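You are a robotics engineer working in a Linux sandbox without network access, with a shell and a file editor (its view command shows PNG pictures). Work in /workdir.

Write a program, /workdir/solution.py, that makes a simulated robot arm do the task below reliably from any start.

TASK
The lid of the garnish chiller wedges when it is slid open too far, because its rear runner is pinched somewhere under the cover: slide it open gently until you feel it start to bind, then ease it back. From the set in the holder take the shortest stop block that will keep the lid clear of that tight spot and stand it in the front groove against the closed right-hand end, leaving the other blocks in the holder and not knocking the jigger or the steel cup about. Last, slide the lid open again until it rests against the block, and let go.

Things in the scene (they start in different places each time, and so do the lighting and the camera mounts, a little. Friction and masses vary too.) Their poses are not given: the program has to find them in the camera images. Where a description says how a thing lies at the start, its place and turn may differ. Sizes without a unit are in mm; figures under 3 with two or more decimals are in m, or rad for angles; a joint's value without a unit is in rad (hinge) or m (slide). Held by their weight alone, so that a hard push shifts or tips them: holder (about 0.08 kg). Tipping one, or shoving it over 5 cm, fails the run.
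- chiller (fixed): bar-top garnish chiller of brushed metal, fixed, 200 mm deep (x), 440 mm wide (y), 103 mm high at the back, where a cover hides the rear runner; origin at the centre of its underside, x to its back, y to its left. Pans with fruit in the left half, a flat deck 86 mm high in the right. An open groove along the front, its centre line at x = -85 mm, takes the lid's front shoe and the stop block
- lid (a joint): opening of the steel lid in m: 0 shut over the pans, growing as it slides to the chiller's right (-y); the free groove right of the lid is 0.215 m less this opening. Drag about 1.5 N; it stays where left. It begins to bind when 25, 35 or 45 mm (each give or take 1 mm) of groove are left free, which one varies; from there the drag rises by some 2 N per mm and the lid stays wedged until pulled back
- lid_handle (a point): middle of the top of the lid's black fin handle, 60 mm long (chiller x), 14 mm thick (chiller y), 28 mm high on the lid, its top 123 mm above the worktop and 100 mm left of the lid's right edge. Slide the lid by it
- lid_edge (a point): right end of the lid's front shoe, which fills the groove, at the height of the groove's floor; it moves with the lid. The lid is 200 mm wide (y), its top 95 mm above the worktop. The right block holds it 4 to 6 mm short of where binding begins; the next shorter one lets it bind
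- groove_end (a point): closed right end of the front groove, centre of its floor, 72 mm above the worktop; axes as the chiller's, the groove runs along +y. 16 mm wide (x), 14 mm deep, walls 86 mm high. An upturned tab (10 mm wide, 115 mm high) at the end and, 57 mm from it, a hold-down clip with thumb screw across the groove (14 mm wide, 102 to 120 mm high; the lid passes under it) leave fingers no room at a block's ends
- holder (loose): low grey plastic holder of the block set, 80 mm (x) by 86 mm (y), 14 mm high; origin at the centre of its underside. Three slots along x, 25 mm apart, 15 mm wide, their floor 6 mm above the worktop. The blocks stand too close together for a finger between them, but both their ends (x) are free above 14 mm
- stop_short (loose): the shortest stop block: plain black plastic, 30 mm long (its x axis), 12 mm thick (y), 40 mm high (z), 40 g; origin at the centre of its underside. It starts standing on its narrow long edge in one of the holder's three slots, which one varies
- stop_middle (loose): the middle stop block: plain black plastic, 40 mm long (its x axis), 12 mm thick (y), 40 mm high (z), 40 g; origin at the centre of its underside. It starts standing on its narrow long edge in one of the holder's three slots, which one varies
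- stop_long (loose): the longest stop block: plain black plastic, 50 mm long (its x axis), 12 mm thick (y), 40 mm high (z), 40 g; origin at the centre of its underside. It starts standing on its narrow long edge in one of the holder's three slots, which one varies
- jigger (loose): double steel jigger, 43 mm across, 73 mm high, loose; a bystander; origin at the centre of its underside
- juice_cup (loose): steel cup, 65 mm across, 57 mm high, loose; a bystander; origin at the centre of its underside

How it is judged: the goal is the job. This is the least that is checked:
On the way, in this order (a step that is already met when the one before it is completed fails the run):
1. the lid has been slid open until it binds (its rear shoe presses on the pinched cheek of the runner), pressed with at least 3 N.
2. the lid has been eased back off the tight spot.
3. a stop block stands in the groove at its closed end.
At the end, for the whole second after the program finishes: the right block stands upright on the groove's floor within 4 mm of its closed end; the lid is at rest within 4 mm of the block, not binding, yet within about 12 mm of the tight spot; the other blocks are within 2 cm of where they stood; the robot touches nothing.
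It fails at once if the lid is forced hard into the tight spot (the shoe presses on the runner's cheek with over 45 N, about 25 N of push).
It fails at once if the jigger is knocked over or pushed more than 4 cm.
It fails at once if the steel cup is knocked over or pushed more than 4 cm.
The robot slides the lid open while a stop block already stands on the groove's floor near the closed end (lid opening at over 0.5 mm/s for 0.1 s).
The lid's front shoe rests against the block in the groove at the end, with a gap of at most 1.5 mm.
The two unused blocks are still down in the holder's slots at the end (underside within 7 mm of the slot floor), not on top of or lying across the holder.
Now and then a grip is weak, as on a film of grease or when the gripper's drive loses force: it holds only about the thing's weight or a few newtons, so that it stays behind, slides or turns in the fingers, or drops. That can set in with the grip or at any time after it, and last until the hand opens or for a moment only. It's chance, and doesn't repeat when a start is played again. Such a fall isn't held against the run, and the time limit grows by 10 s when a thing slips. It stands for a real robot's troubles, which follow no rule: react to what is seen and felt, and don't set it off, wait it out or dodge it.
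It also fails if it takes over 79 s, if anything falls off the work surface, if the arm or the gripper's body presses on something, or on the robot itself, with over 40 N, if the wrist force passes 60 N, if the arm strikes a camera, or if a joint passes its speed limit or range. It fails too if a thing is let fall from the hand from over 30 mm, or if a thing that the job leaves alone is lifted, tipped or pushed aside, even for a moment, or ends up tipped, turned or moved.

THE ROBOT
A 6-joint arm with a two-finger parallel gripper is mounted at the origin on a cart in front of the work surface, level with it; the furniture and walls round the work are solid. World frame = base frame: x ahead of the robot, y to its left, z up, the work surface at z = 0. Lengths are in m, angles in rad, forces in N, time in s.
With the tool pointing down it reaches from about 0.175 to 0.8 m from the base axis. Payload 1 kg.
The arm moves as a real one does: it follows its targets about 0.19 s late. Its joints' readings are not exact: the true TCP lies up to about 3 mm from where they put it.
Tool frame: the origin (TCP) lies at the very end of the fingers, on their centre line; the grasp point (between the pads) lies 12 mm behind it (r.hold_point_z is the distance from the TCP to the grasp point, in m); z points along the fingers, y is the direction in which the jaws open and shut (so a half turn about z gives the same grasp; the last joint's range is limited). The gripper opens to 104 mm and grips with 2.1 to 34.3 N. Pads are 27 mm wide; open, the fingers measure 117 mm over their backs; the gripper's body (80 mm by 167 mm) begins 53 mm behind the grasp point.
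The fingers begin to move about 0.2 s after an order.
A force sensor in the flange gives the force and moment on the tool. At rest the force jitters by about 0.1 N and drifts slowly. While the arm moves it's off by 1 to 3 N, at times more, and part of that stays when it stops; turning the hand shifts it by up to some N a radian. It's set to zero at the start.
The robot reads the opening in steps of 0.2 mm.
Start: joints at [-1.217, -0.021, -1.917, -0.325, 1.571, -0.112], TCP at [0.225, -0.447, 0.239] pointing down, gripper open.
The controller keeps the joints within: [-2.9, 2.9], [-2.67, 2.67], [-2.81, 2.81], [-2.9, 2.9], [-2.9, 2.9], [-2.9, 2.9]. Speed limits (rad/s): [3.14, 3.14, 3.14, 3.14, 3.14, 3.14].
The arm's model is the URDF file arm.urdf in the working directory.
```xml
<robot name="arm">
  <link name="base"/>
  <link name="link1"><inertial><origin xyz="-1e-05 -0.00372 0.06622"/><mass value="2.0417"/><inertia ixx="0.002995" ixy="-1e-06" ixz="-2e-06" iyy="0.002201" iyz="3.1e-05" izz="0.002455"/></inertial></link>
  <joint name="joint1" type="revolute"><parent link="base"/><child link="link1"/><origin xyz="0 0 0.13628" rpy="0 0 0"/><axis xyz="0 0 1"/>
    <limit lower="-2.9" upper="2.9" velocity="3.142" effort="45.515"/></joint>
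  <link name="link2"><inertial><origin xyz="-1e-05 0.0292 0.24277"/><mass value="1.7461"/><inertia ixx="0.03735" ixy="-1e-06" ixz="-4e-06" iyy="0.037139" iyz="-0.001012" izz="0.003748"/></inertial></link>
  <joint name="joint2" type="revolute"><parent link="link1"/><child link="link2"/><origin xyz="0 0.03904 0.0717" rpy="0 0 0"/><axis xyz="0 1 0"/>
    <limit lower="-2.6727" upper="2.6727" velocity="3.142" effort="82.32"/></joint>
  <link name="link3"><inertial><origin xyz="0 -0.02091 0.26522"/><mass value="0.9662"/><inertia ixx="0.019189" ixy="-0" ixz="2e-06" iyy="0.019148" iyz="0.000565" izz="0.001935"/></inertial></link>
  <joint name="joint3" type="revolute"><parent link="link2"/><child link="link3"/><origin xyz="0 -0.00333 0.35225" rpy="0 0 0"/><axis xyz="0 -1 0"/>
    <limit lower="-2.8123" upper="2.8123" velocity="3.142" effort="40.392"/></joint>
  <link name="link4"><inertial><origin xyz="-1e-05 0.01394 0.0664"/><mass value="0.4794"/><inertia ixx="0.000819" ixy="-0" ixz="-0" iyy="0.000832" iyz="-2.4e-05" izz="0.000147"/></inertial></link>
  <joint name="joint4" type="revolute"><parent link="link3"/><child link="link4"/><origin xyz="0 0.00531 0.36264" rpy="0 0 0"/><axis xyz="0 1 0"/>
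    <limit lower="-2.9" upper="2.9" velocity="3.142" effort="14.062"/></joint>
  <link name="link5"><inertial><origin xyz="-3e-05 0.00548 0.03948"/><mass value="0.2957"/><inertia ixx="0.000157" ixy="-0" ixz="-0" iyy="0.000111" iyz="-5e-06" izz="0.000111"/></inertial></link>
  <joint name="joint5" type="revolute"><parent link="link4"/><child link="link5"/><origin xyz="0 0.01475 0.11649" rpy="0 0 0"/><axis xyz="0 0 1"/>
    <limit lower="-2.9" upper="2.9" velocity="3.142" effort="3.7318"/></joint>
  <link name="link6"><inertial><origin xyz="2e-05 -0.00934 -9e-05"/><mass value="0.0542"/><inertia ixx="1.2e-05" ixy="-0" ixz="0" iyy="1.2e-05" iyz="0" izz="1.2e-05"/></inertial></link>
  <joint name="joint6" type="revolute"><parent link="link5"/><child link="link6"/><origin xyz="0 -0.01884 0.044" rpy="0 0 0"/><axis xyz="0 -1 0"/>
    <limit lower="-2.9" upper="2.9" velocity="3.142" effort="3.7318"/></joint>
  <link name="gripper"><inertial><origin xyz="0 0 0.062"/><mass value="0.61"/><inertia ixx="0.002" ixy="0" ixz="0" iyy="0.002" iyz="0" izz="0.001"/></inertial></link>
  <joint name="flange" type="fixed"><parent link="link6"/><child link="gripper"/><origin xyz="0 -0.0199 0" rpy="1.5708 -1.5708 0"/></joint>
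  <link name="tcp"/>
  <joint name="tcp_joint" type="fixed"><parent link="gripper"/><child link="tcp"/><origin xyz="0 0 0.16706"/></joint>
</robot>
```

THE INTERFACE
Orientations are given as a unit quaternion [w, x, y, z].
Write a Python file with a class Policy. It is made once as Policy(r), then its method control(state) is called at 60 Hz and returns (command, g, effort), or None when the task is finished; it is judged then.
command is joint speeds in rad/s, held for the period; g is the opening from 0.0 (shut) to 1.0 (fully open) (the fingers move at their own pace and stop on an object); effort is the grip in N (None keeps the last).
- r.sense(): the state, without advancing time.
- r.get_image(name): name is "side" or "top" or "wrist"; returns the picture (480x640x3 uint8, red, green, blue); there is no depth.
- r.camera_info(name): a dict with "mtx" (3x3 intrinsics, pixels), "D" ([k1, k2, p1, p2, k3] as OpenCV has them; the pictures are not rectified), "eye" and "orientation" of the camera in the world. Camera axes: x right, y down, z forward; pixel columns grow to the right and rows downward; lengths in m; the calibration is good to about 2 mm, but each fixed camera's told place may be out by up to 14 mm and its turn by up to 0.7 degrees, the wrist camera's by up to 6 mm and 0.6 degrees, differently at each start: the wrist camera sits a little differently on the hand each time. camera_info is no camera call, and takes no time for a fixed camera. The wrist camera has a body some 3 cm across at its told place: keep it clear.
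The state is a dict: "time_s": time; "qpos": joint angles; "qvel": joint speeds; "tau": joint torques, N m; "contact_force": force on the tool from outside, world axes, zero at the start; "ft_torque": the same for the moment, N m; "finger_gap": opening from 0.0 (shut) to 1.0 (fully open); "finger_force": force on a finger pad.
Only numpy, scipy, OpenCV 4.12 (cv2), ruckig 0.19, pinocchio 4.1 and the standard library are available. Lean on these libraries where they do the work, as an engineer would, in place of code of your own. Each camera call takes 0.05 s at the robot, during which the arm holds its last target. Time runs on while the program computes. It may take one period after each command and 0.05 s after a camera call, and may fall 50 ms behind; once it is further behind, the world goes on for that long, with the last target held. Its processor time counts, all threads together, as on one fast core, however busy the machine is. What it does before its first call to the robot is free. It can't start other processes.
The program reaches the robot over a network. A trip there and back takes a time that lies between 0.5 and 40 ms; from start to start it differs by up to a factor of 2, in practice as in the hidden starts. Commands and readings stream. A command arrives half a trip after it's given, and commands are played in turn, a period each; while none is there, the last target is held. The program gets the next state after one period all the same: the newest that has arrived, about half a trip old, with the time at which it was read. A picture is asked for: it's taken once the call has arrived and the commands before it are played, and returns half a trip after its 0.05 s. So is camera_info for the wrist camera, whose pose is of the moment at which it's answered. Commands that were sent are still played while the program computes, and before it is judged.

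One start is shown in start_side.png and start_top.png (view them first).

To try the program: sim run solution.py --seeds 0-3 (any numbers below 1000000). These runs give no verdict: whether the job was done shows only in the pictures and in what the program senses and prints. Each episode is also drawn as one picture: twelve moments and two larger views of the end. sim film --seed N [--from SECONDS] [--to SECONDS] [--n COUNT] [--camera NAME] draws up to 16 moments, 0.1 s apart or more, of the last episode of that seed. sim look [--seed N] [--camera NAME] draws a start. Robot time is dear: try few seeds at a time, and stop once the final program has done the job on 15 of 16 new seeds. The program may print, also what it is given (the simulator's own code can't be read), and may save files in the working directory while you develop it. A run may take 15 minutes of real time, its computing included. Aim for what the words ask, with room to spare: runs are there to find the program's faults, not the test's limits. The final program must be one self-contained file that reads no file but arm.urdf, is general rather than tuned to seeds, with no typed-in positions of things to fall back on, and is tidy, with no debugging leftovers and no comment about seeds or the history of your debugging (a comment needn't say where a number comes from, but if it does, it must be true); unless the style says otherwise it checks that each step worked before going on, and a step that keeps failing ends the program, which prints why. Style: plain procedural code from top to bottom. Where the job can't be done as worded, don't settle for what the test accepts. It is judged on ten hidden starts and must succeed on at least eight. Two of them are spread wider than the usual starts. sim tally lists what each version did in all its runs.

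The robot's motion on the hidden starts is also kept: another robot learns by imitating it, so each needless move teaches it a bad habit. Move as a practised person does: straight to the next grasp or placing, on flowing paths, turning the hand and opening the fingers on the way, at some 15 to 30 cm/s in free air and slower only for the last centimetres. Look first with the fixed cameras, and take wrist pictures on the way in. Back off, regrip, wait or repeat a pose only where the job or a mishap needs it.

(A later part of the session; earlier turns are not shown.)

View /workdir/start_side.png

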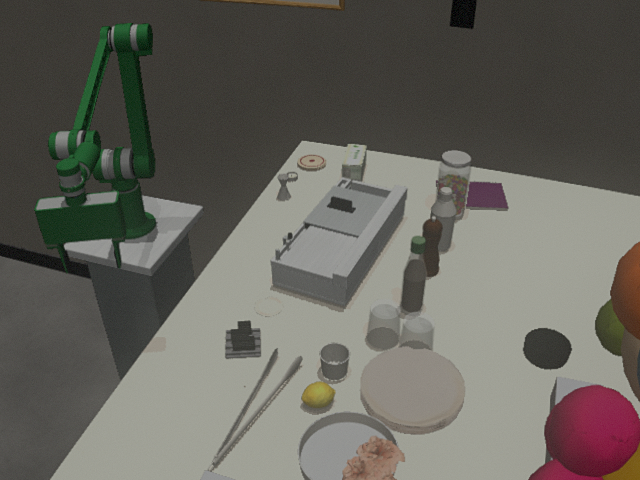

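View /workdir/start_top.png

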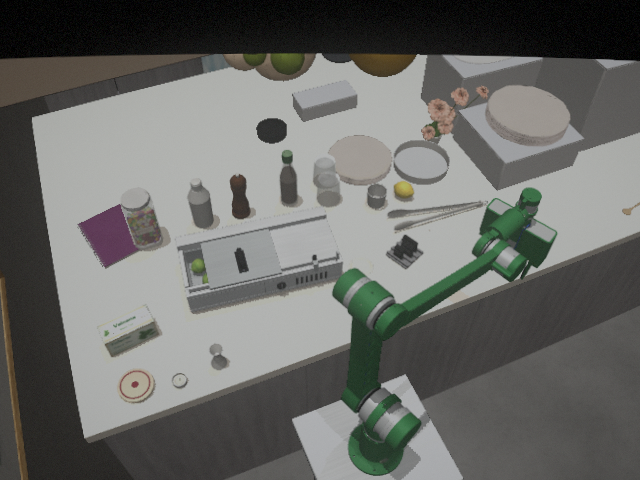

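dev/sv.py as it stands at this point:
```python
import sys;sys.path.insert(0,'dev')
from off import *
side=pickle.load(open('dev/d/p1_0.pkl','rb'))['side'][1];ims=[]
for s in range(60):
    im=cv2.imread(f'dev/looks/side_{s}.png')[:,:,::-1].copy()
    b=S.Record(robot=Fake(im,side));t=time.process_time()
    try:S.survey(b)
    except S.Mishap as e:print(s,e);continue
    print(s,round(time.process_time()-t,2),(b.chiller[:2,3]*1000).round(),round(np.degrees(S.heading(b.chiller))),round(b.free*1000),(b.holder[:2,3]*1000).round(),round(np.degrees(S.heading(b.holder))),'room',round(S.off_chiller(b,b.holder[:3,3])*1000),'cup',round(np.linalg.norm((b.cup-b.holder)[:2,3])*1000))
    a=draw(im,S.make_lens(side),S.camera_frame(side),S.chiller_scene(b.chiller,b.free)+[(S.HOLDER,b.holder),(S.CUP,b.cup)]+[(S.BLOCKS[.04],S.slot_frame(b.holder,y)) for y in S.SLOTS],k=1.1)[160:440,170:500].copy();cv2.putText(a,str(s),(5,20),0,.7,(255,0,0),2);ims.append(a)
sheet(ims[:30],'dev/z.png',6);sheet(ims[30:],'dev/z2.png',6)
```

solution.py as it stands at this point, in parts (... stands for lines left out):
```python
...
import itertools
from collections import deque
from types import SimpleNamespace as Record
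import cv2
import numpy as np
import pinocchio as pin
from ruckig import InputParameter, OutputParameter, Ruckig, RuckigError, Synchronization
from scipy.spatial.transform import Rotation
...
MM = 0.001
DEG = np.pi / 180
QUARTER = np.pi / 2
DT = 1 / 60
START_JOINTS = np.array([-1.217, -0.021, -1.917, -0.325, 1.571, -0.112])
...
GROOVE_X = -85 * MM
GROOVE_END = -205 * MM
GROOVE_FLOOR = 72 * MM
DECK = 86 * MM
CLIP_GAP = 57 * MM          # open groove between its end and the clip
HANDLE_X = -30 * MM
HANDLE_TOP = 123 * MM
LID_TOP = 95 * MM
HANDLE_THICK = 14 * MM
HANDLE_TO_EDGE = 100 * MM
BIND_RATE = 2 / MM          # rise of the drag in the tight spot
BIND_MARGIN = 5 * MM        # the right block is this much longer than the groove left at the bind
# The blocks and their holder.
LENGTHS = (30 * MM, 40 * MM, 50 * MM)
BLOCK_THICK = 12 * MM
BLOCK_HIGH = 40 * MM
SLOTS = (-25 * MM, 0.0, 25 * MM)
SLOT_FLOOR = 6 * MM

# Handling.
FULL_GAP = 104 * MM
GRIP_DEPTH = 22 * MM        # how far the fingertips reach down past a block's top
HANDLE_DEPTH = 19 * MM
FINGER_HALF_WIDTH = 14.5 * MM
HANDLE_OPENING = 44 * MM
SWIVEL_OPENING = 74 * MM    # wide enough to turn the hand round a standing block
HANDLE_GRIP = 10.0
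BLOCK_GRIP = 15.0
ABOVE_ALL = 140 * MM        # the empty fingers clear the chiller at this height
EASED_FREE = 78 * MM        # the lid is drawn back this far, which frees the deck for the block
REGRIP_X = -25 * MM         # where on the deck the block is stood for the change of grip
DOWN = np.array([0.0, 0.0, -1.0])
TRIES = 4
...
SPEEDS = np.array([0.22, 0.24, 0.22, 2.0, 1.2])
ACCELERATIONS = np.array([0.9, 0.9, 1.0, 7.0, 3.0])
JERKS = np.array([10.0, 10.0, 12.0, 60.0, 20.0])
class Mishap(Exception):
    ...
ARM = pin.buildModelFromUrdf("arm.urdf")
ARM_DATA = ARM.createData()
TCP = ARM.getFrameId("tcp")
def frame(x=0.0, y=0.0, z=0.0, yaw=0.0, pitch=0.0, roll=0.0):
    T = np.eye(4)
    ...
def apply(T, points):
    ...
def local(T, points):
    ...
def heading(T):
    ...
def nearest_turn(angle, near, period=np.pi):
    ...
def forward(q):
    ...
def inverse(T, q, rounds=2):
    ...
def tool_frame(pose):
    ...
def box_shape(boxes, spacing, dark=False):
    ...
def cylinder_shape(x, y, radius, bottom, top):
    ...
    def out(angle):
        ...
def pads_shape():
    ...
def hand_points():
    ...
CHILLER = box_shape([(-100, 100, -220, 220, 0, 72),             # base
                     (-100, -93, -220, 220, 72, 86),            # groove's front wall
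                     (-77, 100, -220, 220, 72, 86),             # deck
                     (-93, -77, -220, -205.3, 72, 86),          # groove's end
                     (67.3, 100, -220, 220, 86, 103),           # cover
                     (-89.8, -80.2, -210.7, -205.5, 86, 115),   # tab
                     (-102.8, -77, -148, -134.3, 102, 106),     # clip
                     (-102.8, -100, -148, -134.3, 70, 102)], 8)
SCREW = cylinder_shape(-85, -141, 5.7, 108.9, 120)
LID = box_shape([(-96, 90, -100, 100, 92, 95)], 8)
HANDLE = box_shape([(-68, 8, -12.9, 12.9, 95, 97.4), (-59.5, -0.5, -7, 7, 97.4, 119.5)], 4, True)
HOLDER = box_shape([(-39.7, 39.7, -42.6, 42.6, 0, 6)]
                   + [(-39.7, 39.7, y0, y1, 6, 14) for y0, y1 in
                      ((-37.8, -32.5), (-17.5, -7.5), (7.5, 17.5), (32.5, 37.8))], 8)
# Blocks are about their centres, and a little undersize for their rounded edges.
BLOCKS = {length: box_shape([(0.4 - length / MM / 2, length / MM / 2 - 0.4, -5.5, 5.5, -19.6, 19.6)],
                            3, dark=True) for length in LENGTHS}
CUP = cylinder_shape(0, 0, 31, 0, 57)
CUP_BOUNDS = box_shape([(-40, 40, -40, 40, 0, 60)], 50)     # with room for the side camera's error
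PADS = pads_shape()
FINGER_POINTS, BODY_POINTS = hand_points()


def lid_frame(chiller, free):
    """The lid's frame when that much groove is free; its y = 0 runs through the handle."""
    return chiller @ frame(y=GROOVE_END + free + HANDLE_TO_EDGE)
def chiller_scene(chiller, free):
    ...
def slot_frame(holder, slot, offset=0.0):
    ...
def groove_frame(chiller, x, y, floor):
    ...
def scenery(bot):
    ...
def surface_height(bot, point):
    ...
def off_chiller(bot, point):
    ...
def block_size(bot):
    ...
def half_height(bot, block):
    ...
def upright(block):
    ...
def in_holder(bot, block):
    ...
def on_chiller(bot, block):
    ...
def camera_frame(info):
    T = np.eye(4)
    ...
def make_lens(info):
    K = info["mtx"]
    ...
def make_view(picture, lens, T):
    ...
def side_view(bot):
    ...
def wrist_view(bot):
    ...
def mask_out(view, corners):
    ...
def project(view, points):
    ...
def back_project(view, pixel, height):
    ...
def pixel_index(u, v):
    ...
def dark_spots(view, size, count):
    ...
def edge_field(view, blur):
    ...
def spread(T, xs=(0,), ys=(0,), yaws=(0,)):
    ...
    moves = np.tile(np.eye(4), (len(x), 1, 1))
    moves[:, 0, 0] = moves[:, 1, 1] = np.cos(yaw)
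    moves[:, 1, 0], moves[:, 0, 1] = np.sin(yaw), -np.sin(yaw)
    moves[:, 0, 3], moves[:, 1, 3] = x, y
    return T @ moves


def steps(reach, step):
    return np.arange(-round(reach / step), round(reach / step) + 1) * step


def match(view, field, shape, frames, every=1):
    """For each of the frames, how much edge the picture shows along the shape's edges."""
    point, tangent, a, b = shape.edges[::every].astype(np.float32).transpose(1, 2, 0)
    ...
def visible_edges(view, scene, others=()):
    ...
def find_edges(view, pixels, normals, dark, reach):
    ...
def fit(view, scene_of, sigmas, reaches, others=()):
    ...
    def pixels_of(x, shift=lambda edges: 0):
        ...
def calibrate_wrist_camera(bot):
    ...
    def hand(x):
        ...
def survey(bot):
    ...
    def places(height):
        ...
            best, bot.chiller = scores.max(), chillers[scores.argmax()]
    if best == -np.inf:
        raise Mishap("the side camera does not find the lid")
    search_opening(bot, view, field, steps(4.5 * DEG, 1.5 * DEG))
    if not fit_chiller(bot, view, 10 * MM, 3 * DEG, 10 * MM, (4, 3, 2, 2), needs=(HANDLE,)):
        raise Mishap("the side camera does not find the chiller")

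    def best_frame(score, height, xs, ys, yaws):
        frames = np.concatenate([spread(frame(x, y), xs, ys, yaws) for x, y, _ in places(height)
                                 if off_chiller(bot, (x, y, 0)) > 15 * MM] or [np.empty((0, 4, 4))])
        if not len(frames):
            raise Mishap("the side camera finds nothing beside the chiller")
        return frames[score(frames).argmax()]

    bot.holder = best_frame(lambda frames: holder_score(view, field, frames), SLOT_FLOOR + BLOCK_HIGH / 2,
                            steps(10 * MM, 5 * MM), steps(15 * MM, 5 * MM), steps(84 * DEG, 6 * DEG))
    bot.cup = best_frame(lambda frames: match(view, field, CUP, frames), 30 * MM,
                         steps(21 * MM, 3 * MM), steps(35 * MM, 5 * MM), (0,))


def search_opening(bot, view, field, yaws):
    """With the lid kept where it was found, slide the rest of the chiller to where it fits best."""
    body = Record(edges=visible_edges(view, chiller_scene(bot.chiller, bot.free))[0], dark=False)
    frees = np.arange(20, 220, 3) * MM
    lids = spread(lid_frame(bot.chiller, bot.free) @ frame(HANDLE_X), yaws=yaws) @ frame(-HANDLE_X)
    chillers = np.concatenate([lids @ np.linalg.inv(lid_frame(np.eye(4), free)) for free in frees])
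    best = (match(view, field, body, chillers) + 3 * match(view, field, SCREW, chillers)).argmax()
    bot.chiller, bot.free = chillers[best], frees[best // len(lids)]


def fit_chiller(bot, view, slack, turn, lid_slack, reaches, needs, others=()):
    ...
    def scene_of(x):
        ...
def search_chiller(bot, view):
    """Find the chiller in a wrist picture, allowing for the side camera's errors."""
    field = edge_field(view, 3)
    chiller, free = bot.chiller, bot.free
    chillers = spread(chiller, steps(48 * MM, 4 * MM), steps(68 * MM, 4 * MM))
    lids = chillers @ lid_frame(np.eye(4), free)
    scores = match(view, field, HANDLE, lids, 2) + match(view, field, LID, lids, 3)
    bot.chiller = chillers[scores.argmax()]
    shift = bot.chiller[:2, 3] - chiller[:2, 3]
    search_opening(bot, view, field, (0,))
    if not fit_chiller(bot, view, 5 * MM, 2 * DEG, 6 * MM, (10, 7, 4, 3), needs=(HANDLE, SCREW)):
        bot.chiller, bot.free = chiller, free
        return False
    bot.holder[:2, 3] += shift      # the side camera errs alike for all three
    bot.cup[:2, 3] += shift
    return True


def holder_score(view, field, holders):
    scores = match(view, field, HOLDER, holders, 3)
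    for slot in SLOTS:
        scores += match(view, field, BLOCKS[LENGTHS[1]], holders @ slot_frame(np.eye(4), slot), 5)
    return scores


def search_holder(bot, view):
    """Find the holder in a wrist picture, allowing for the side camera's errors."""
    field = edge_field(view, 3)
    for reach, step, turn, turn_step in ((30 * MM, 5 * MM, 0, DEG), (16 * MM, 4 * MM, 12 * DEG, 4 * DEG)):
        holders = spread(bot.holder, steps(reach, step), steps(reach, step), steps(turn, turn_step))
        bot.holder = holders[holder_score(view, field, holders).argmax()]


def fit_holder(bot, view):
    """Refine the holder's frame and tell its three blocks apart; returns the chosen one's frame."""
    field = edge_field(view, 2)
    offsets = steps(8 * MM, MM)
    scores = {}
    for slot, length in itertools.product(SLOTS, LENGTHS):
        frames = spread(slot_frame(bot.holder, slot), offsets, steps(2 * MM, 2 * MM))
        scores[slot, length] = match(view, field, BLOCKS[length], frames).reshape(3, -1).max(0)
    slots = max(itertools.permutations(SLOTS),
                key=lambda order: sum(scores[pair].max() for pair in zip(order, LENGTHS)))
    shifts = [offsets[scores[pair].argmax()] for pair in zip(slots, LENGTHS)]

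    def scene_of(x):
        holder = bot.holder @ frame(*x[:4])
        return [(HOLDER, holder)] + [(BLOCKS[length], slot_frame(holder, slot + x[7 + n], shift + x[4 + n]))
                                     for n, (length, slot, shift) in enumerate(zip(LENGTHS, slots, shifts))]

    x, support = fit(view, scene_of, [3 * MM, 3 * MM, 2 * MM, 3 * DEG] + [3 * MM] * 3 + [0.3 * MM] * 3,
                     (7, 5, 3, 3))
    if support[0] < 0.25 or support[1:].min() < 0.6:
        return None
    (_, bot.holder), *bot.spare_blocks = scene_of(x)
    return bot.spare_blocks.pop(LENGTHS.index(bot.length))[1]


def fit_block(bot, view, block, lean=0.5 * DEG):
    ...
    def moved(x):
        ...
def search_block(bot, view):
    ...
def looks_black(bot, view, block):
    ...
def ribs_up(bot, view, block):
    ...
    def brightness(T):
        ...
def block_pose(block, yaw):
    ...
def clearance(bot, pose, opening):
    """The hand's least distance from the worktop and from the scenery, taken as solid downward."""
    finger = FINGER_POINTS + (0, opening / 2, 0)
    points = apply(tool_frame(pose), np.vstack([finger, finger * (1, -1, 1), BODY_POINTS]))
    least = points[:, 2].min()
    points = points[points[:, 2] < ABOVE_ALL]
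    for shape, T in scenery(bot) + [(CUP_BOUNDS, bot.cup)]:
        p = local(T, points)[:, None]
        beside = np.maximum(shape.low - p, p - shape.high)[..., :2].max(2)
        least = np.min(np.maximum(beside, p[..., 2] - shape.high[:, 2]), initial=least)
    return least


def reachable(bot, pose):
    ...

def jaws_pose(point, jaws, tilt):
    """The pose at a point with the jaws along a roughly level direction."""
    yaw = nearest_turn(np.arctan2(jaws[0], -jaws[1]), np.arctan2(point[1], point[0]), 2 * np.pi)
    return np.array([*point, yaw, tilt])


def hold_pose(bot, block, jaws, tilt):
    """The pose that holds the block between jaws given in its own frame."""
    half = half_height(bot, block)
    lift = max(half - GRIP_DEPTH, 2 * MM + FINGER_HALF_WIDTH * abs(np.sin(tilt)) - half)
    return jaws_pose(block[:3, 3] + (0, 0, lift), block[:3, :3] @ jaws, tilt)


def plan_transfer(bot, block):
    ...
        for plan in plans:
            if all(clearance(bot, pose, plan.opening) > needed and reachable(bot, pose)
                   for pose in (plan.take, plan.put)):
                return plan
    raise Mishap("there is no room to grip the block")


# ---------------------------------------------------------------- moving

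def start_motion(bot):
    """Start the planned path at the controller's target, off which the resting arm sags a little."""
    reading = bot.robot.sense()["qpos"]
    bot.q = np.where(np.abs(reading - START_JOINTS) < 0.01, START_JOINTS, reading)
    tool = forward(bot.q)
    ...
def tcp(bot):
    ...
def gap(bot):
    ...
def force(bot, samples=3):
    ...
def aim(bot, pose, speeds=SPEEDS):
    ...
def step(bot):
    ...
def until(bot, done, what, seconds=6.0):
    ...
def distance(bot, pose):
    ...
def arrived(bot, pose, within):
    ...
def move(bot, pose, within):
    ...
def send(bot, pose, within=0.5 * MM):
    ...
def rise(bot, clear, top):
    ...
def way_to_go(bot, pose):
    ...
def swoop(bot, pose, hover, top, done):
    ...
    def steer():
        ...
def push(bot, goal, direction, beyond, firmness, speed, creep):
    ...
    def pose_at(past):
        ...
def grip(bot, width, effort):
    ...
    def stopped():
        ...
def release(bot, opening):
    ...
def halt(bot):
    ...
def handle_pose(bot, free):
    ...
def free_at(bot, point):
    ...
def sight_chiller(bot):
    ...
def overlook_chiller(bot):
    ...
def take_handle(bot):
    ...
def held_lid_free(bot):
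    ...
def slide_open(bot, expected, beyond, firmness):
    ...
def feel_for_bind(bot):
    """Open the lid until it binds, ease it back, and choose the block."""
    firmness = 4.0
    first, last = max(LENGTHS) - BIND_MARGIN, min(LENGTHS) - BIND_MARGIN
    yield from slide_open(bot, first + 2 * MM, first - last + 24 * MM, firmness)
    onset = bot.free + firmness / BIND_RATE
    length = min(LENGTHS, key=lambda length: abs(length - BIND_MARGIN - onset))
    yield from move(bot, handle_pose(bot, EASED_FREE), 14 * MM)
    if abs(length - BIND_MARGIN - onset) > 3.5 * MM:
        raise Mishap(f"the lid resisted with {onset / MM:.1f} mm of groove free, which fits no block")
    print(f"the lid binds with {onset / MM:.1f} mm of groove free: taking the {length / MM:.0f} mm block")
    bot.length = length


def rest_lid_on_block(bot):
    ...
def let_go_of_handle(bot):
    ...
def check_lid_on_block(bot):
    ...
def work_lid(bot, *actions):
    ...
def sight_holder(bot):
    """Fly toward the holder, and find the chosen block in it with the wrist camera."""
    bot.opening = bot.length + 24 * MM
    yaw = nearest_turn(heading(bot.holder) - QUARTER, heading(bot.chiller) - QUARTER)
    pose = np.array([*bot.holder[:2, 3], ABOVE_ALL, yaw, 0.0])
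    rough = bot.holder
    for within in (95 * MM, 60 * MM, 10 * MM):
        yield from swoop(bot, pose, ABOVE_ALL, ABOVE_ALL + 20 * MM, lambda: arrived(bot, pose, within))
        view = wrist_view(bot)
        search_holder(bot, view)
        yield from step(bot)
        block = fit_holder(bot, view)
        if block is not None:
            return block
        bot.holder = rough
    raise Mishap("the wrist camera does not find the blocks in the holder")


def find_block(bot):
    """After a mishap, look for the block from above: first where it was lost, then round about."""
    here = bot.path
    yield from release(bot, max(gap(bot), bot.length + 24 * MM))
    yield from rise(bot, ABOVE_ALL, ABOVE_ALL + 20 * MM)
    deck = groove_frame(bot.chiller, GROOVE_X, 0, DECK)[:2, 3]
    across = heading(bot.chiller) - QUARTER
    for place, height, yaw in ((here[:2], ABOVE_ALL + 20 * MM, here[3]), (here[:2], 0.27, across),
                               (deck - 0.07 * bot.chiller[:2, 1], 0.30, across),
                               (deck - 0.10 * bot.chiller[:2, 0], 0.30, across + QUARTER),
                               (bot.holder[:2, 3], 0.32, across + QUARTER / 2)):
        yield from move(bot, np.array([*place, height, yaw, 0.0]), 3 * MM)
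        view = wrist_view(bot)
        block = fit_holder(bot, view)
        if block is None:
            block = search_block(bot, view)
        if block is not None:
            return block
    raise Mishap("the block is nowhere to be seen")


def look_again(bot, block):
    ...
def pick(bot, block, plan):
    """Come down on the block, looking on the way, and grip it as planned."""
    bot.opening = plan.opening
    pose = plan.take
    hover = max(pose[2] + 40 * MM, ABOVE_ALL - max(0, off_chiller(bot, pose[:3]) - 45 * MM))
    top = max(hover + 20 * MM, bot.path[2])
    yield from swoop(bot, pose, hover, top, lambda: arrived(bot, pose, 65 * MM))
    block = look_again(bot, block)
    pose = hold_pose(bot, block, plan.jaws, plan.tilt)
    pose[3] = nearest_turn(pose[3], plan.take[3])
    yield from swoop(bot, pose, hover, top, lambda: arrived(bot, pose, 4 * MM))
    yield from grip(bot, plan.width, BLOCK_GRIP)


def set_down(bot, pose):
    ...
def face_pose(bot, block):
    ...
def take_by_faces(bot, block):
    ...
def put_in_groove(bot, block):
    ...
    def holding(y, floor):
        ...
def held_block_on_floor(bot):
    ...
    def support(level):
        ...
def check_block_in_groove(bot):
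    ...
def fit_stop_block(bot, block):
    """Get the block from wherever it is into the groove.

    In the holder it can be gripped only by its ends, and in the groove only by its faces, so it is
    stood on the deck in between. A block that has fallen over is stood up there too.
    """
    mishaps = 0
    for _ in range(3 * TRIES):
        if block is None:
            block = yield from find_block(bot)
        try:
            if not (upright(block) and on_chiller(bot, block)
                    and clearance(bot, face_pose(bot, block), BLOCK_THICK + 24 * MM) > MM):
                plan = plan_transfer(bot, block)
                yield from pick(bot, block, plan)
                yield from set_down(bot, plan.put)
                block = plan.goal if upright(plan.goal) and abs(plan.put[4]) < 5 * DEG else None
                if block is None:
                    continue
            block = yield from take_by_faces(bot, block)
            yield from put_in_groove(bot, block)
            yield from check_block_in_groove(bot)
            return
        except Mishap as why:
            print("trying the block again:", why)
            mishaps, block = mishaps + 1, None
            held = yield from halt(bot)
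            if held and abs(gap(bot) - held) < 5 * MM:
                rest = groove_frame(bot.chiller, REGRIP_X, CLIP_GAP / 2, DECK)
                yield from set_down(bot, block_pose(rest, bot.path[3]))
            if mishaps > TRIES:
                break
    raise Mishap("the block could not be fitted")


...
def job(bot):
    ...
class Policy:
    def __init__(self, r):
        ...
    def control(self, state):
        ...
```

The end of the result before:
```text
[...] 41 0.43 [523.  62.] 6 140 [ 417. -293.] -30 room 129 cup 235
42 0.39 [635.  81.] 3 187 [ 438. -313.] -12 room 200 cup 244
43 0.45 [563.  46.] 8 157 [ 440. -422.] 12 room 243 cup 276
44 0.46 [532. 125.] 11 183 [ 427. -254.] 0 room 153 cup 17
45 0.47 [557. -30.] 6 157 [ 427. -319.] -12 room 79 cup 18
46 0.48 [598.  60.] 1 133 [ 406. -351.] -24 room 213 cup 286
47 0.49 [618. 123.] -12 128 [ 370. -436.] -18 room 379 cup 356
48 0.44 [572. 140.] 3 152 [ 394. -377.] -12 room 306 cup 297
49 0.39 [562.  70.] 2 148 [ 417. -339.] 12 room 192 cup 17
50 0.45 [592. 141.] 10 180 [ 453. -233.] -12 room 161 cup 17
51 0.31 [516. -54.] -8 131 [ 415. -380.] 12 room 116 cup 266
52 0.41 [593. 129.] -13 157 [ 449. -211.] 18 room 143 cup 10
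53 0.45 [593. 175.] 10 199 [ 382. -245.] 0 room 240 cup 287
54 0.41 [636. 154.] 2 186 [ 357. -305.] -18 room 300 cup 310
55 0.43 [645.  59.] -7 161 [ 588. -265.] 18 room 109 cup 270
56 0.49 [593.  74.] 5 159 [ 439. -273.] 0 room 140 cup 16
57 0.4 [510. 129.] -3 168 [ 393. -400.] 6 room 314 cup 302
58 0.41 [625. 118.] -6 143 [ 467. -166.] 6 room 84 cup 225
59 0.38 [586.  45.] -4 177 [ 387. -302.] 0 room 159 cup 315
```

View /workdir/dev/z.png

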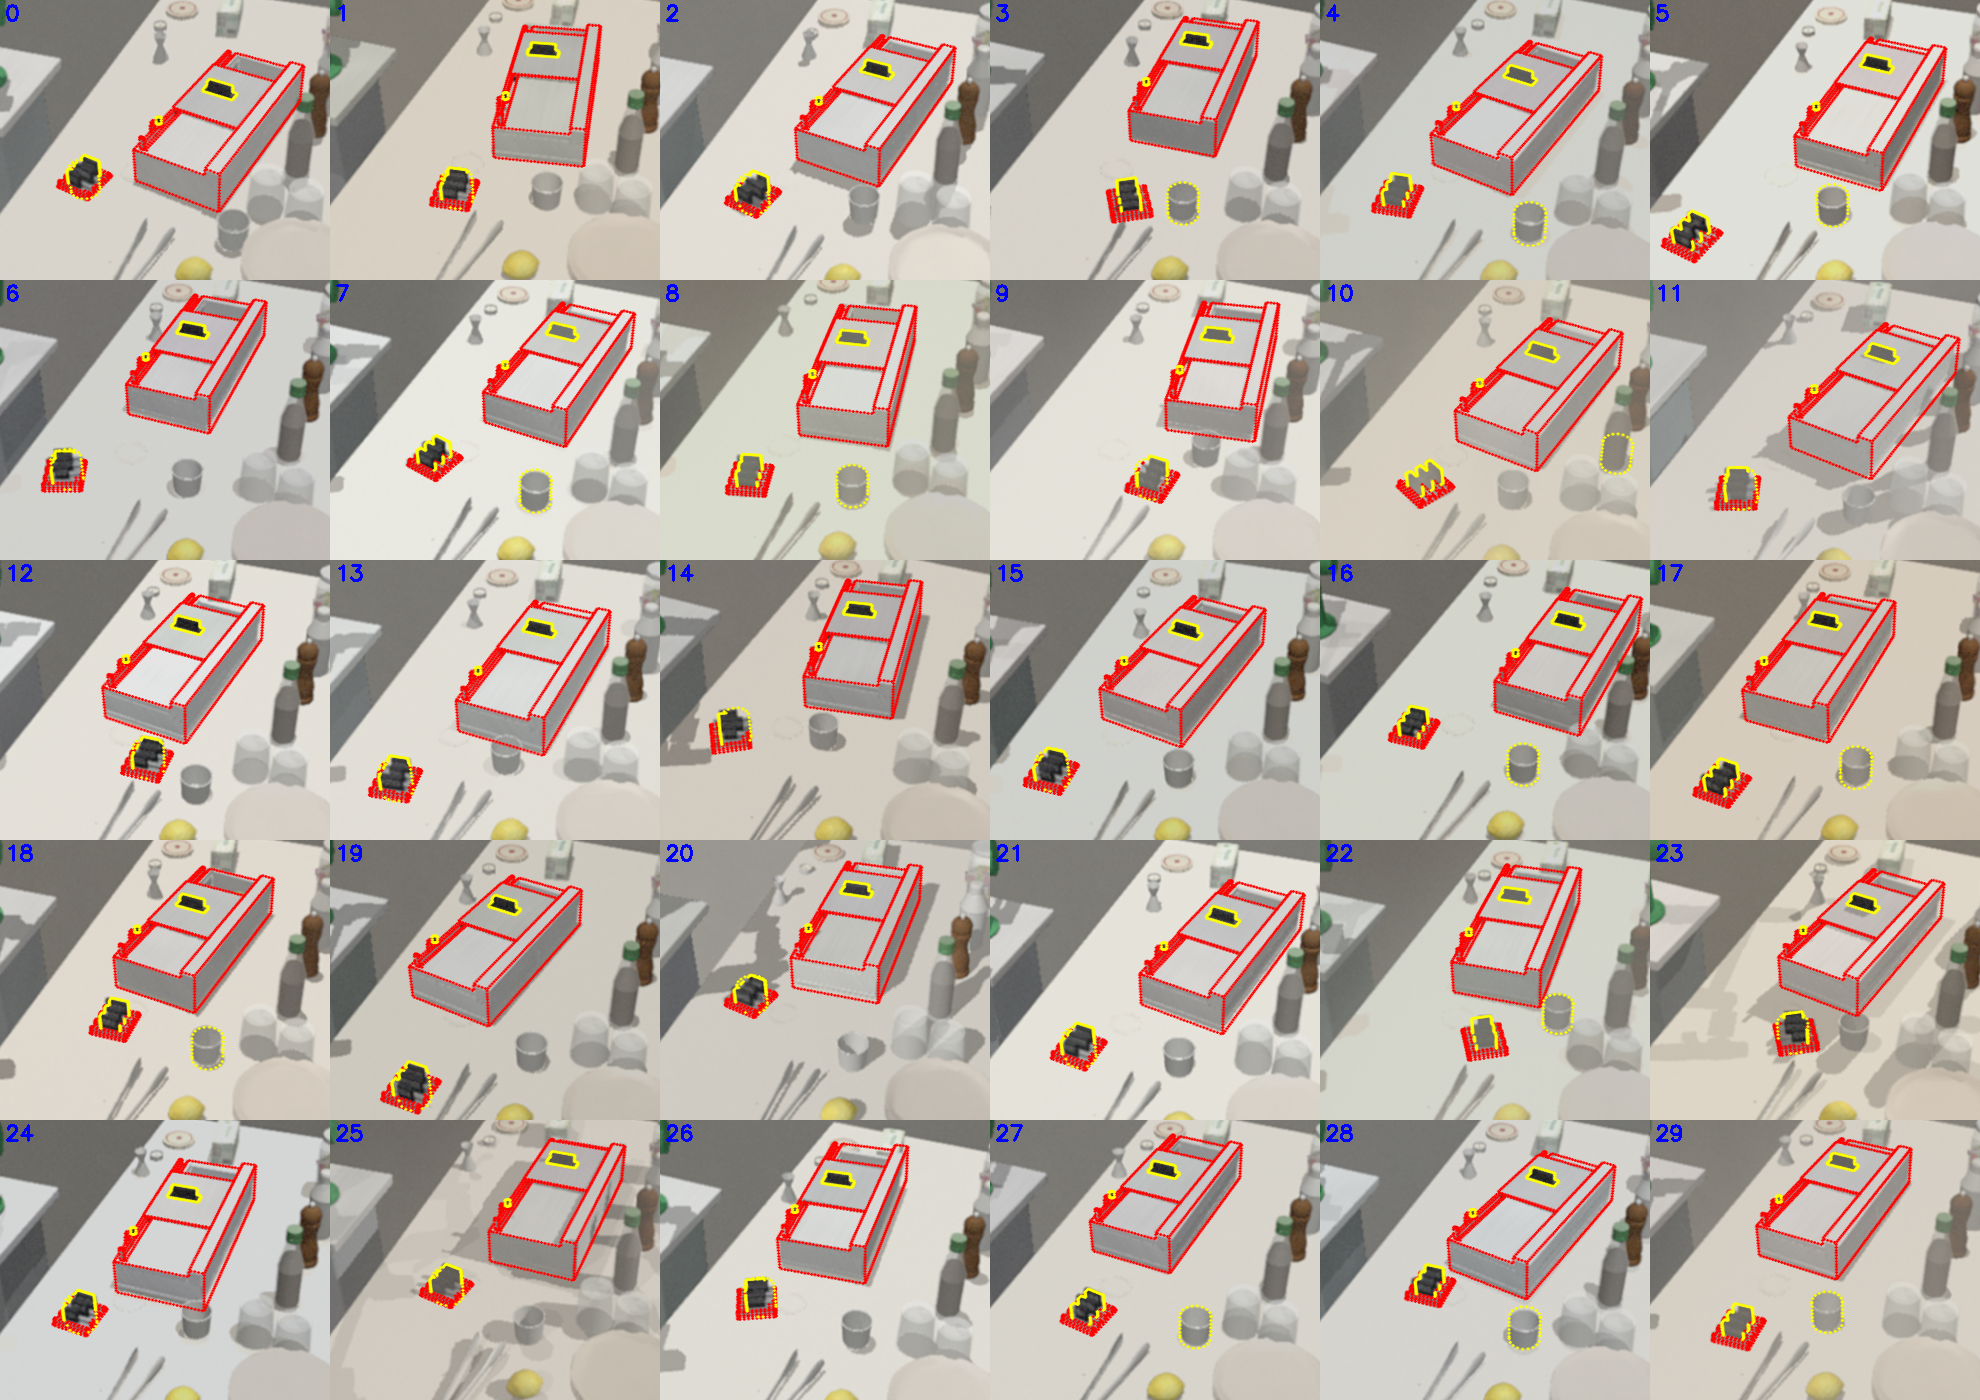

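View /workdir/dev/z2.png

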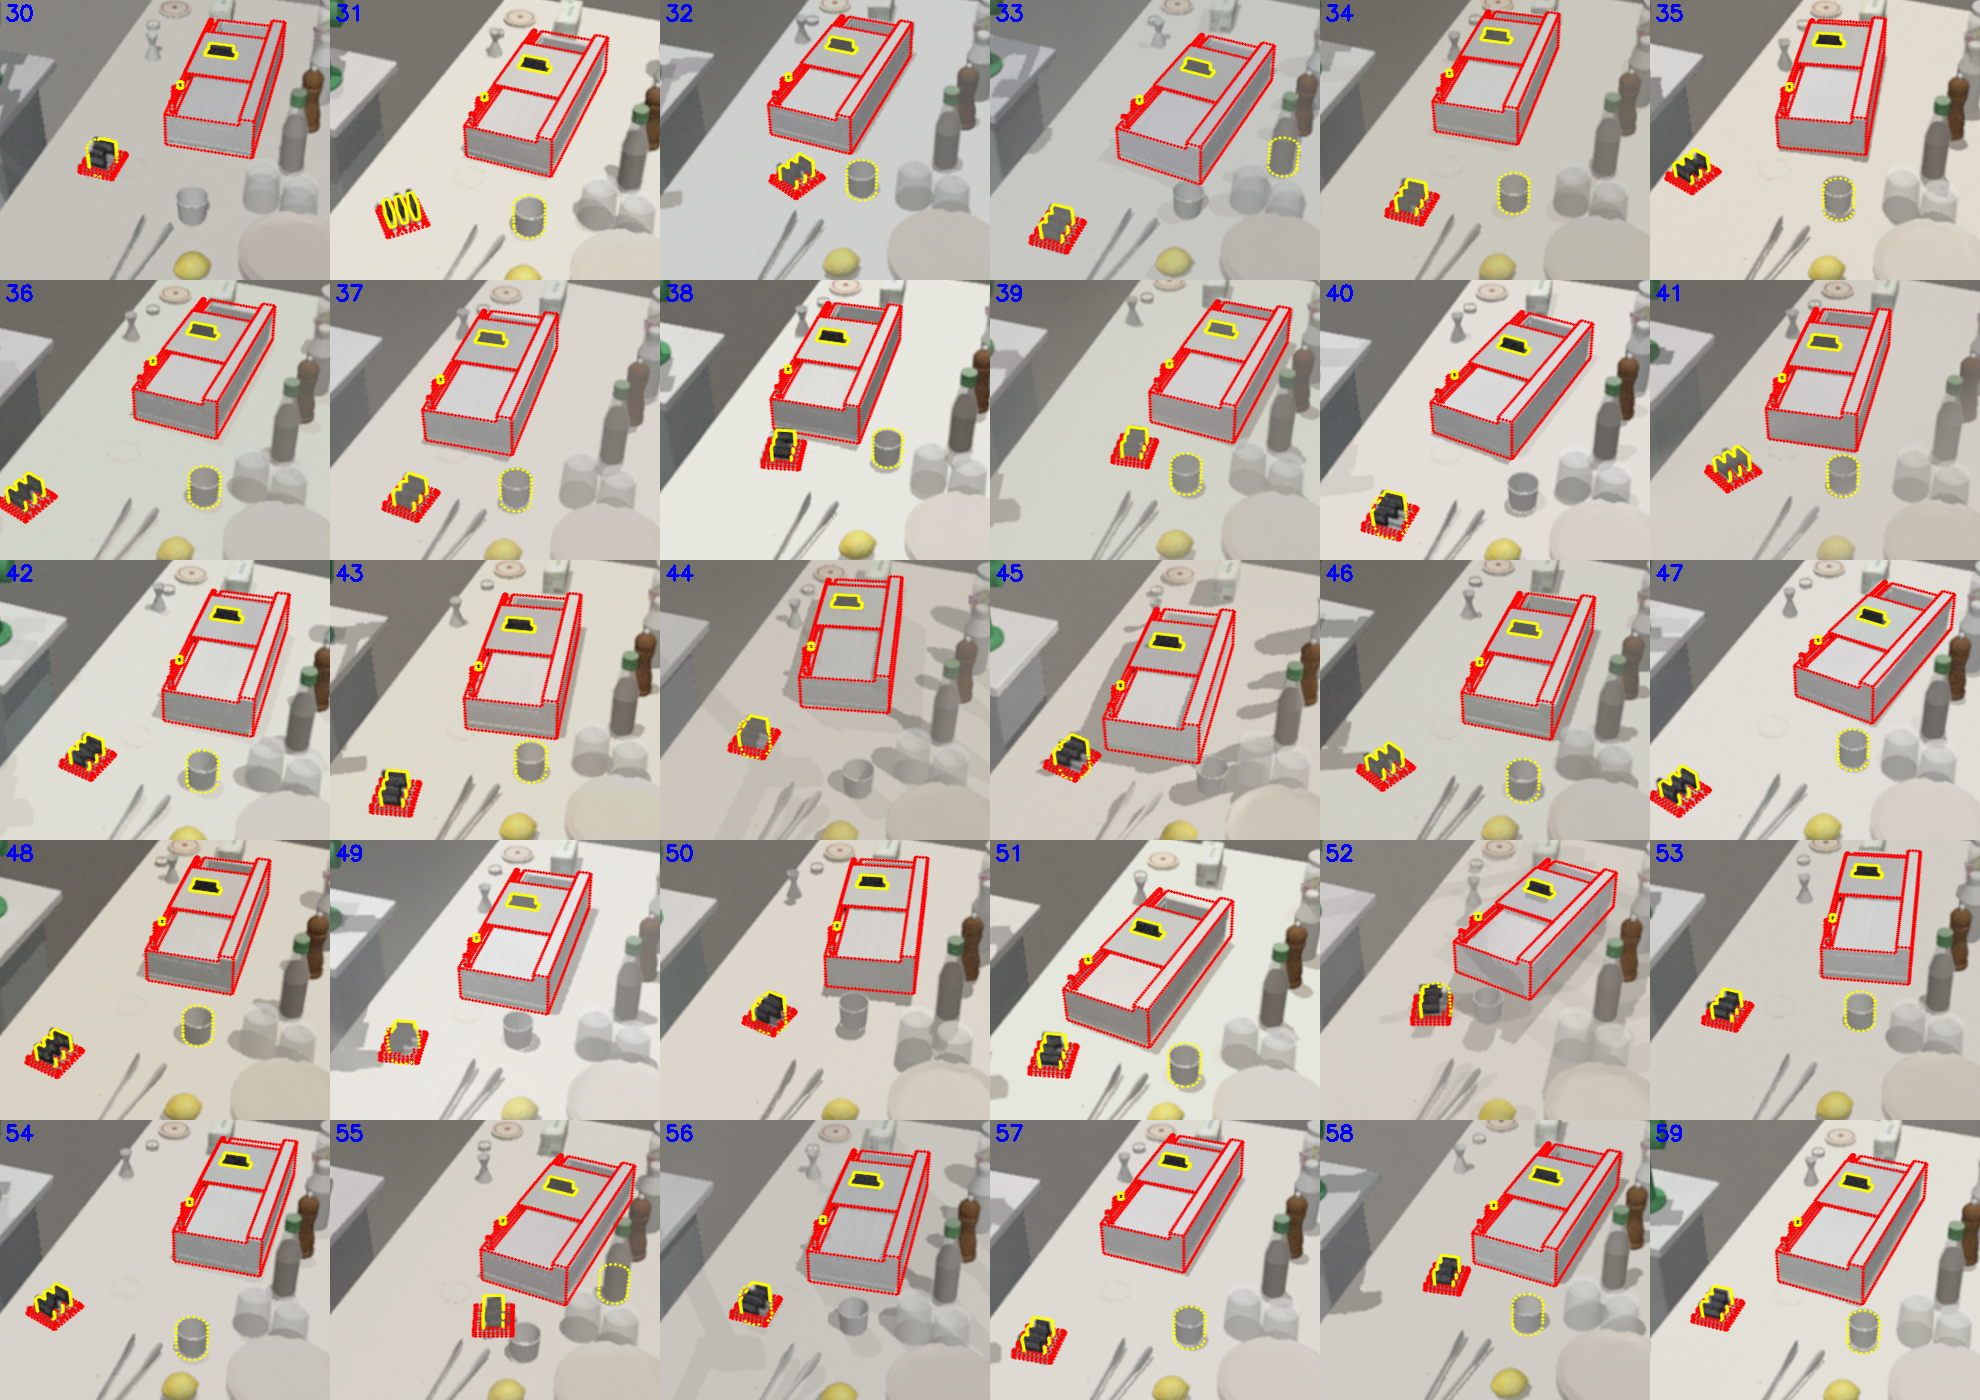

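```bash
cd /workdir; python3 - <<'E'
s=open('solution.py').read()
def rep(a,b):
    global s
    assert s.count(a)>=1,a
    s=s.replace(a,b)
def between(a,b,new):
    global s
    i=s.index(a);j=s.index(b,i);s=s[:i]+new+s[j:]
between("    def best_frame","def search_opening",'''    holders = [spread(frame(x, y), steps(10 * MM, 5 * MM), steps(15 * MM, 5 * MM), steps(84 * DEG, 6 * DEG))
               for x, y, _ in places(SLOT_FLOOR + BLOCK_HIGH / 2) if off_chiller(bot, (x, y, 0)) > 15 * MM]
    if not holders:
        raise Mishap("the side camera does not find the holder")
    holders = np.concatenate(holders)
    bot.holder = holders[holder_score(view, field, holders).argmax()]

    cups = [spread(frame(x, y), steps(18 * MM, 3 * MM), steps(30 * MM, 5 * MM))
            for x, y, _ in places(CUP_HIGH / 2) if off_chiller(bot, (x, y, 0)) > 15 * MM
            and np.linalg.norm(bot.holder[:2, 3] - (x, y)) > 70 * MM]
    bot.cup = None
    if cups:
        cups = np.concatenate(cups)
        bot.cup = cups[match(view, field, CUP, cups).argmax(), :2, 3]


''')
rep("    bot.cup[:2, 3] += shift\n","    if bot.cup is not None:\n        bot.cup += shift\n")
rep("CUP_BOUNDS = box_shape([(-40, 40, -40, 40, 0, 60)], 50)     # with room for the side camera's error\n","")
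rep("# Handling.","# The steel cup, the only bystander near the hand's way.\nCUP_HIGH = 57 * MM\nCUP_BERTH = 38 * MM         # its radius, with room for the side camera's error\n\n# Handling.")
rep('''    for shape, T in scenery(bot) + [(CUP_BOUNDS, bot.cup)]:
''','''    if bot.cup is not None:
        beside = np.linalg.norm(points[:, :2] - bot.cup, axis=1) - CUP_BERTH
        least = np.min(np.maximum(beside, points[:, 2] - CUP_HIGH), initial=least)
    for shape, T in scenery(bot):
''')
between("def search_holder","def fit_holder",'''def search_holder(bot, view, any_turn):
    """Find the holder in a wrist picture, allowing for the side camera's errors."""
    field = edge_field(view, 3)
    wide = (40 * MM, 5 * MM, QUARTER, 10 * DEG) if any_turn else (30 * MM, 5 * MM, 0, DEG)
    for reach, stride, turn, turn_stride in (wide, (16 * MM, 4 * MM, 16 * DEG, 4 * DEG)):
        holders = spread(bot.holder, steps(reach, stride), steps(reach, stride), steps(turn, turn_stride))
        bot.holder = holders[holder_score(view, field, holders).argmax()]


''')
rep('''def steps(reach, step):
    return np.arange(-round(reach / step), round(reach / step) + 1) * step''','''def steps(reach, stride):
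    return np.arange(-round(reach / stride), round(reach / stride) + 1) * stride''')
between("def hold_pose","# ---------------------------------------------------------------- moving",'''def hold_pose(bot, block, jaws, tilt, depth):
    """The pose that holds the block between jaws given in its own frame, clear of what it rests on."""
    half = half_height(bot, block)
    lift = max(half - depth, 2 * MM + FINGER_HALF_WIDTH * abs(np.sin(tilt)) - half)
    return jaws_pose(block[:3, 3] + (0, 0, lift), block[:3, :3] @ jaws, tilt)


def deck_goals(bot):
    """Ways to put the block on the deck, each with its cost: upright, or flat, ready to be stood up."""
    standing = groove_frame(bot.chiller, REGRIP_X, CLIP_GAP / 2, DECK)
    lying = standing @ frame(z=(BLOCK_THICK - BLOCK_HIGH) / 2)
    return ([(0.5 * (n % 2), standing @ frame(yaw=n * QUARTER)) for n in range(4)]
            + [(7 - n % 2, lying @ frame(yaw=n * QUARTER, roll=roll))
               for n in range(4) for roll in (-QUARTER, QUARTER)])


def plan_transfer(bot, block):
    """Choose the cheapest grip and goal that take the block to the deck without touching anything.

    Leaning the hand is dear except over the chiller, where all the surroundings are known.
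    """
    def crowding(pose, opening):
        room = clearance(bot, pose, opening)
        return 4 * max(0, 1 - room / MM) if room > -6 * MM and reachable(bot, pose) else np.inf

    lean_cost = 0.2 if on_chiller(bot, block) else 9.0
    grips = [(lean_cost * abs(tilt) + 0.3 * (jaws[0] == 0) + shallow + tight, jaws, tilt, depth, spare)
             for jaws in np.vstack([np.eye(3), -np.eye(3)]) if abs(block[2, :3] @ jaws) < 0.5
             for tilt in steps(45 * DEG, 15 * DEG)
             for shallow, depth in ((0, GRIP_DEPTH), (0.8, 13 * MM))
             for tight, spare in ((0, SPARE_OPENING), (0.5, 9 * MM))]
    goals = deck_goals(bot)
    yaw = heading(bot.chiller)
    best = Record(cost=np.inf)
    for cost, jaws, tilt, depth, spare in sorted(grips, key=lambda grip: grip[0]):
        if cost >= best.cost:
            break
        width = np.abs(jaws) @ block_size(bot)
        take = hold_pose(bot, block, jaws, tilt, depth)
        cost += 0.3 * abs(take[3] - yaw + QUARTER) + crowding(take, width + spare)
        for goal_cost, goal in goals:
            if cost + goal_cost >= best.cost or abs(goal[2, :3] @ jaws) > 0.1:
                continue
            tool = goal @ np.linalg.solve(block, tool_frame(take))
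            put = jaws_pose(tool[:3, 3], goal[:3, :3] @ jaws, 0.0)
            put[4] = np.arctan2(-tool[:2, 2] @ (np.cos(put[3]), np.sin(put[3])), -tool[2, 2])
            total = cost + goal_cost + abs(put[4]) + 0.3 * abs(put[3] - yaw + QUARTER / 2)
            if abs(put[4]) < 55 * DEG and total < best.cost:
                total += crowding(put, width + spare)
                if total < best.cost:
                    best = Record(cost=total, jaws=jaws, tilt=tilt, depth=depth, width=width,
                                  opening=width + spare, take=take, put=put, goal=goal)
    if best.cost == np.inf:
        raise Mishap("there is no room to grip the block")
    return best


''')
rep("HANDLE_OPENING = 44 * MM\n","HANDLE_OPENING = 44 * MM\nSPARE_OPENING = 20 * MM     # by how much the fingers open wider than a block\n")
s=s.replace("+ 24 * MM)","+ SPARE_OPENING)").replace("+ 24 * MM\n","+ SPARE_OPENING\n").replace("first - last + SPARE_OPENING","first - last + 24 * MM")
rep("hold_pose(bot, block, plan.jaws, plan.tilt)","hold_pose(bot, block, plan.jaws, plan.tilt, plan.depth)")
between("    for within in (95 * MM","def find_block",'''    for attempt, within in enumerate((90 * MM, 45 * MM, 5 * MM)):
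        yield from swoop(bot, pose, ABOVE_ALL, ABOVE_ALL + 20 * MM, lambda: arrived(bot, pose, within))
        view = wrist_view(bot)
        search_holder(bot, view, any_turn=attempt > 0)
        yield from step(bot)
        block = fit_holder(bot, view)
        if block is not None:
            yield from step(bot)
            return block
        bot.holder = rough
    raise Mishap("the wrist camera does not find the blocks in the holder")


''')
open('solution.py','w').write(s)
t=open('dev/sv.py').read().replace("(b.cup-b.holder)[:2,3]","b.cup-b.holder[:2,3]").replace("(S.CUP,b.cup)","(S.CUP,S.frame(*b.cup))")
open('dev/sv.py','w').write(t)
E
grep -n "24 \* MM\|SPARE_OPENING" solution.py; export OMP_NUM_THREADS=1 OPENBLAS_NUM_THREADS=1; python3 dev/sv.py | awk '{printf "%s:%s ", $1,$NF}'; echo; sim run dev/rec.py --seeds 31; for s in 38 55 58; do sim run dev/rec.py --seeds $s; done
```

```text
57:SPARE_OPENING = 20 * MM     # by how much the fingers open wider than a block
751:             for tight, spare in ((0, SPARE_OPENING), (0.5, 9 * MM))]
1022:    yield from slide_open(bot, first + 2 * MM, first - last + 24 * MM, firmness)
1076:    bot.opening = bot.length + SPARE_OPENING
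1096:    yield from release(bot, max(gap(bot), bot.length + SPARE_OPENING))
1165:        bot.opening = BLOCK_THICK + SPARE_OPENING
1232:                    and clearance(bot, face_pose(bot, block), BLOCK_THICK + SPARE_OPENING) > MM):
0:704 1:191 2:418 3:113 4:288 5:283 6:258 7:243 8:219 9:273 10:405 11:434 12:133 13:480 14:206 15:258 16:268 17:270 18:219 19:246 20:422 21:211 22:165 23:663 24:439 25:391 26:240 27:229 28:250 29:183 30:413 31:257 32:141 33:506 34:209 35:333 36:359 37:211 38:223 39:145 40:260 41:234 42:244 43:274 44:258 45:462 46:286 47:356 48:295 49:236 50:385 51:268 52:450 53:286 54:310 55:268 56:211 57:302 58:368 59:315 
seed 31: ran (24.12 s, 0.38 s of it while the program computed)
  peaks (forces smoothed over 0.04 s; joint_speed as a share of its limit): {'wrist_N': 13.63, 'joint_speed': 0.64}
  printed:
    the lid binds with 47.6 mm of groove free: taking the 50 mm block
    the lid rests on the block with 49.9 mm of groove free
    done
    min supports [('brate', 0.85), ('chill', 0.78), ('chill', 0.92), ('chill', 1.0), ('holde', 0.59), ('holde', 0.8), ('holde', 0.86), ('block', 1.0), ('chill', 0.34), ('block', 0.98), ('chill', 0.88), ('chill', 0.91)]
    rec r_968932
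seed 31 drawn, picture: /workdir/pics/film_16_31.png
1 run
seed 38: ran (24.55 s, 0.28 s of it while the program computed)
  peaks (forces smoothed over 0.04 s; joint_speed as a share of its limit): {'wrist_N': 16.76, 'joint_speed': 0.63}
  printed:
    the lid binds with 25.0 mm of groove free: taking the 30 mm block
    the lid rests on the block with 29.7 mm of groove free
    done
    min supports [('brate', 0.82), ('chill', 0.81), ('chill', 0.9), ('chill', 0.94), ('holde', 0.97), ('holde', 1.0), ('block', 1.0), ('chill', 0.6), ('block', 1.0), ('chill', 0.88), ('chill', 0.79)]
    rec r_978148
seed 38 drawn, picture: /workdir/pics/film_17_38.png
1 run
seed 55: ran (24.19 s, 0.29 s of it while the program computed)
  peaks (forces smoothed over 0.04 s; joint_speed as a share of its limit): {'wrist_N': 13.0, 'joint_speed': 0.63}
  printed:
    the lid binds with 34.9 mm of groove free: taking the 40 mm block
    the lid rests on the block with 39.1 mm of groove free
    done
    min supports [('brate', 0.93), ('chill', 0.72), ('chill', 0.92), ('chill', 0.95), ('holde', 0.75), ('holde', 1.0), ('block', 1.0), ('chill', 0.68), ('block', 1.0), ('chill', 0.81), ('chill', 0.78)]
    rec r_1010228
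seed 55 drawn, picture: /workdir/pics/film_18_55.png
1 run
seed 58: ran (24.18 s, 0.26 s of it while the program computed)
  peaks (forces smoothed over 0.04 s; joint_speed as a share of its limit): {'wrist_N': 14.16, 'joint_speed': 0.63}
  printed:
    the lid binds with 36.2 mm of groove free: taking the 40 mm block
    the lid rests on the block with 39.7 mm of groove free
    done
    min supports [('brate', 0.84), ('chill', 0.67), ('chill', 0.84), ('chill', 0.86), ('holde', 0.81), ('holde', 0.98), ('block', 1.0), ('chill', 0.71), ('block', 1.0), ('chill', 0.81), ('chill', 0.74)]
    rec r_1004660
seed 58 drawn, picture: /workdir/pics/film_19_58.png
1 run
```

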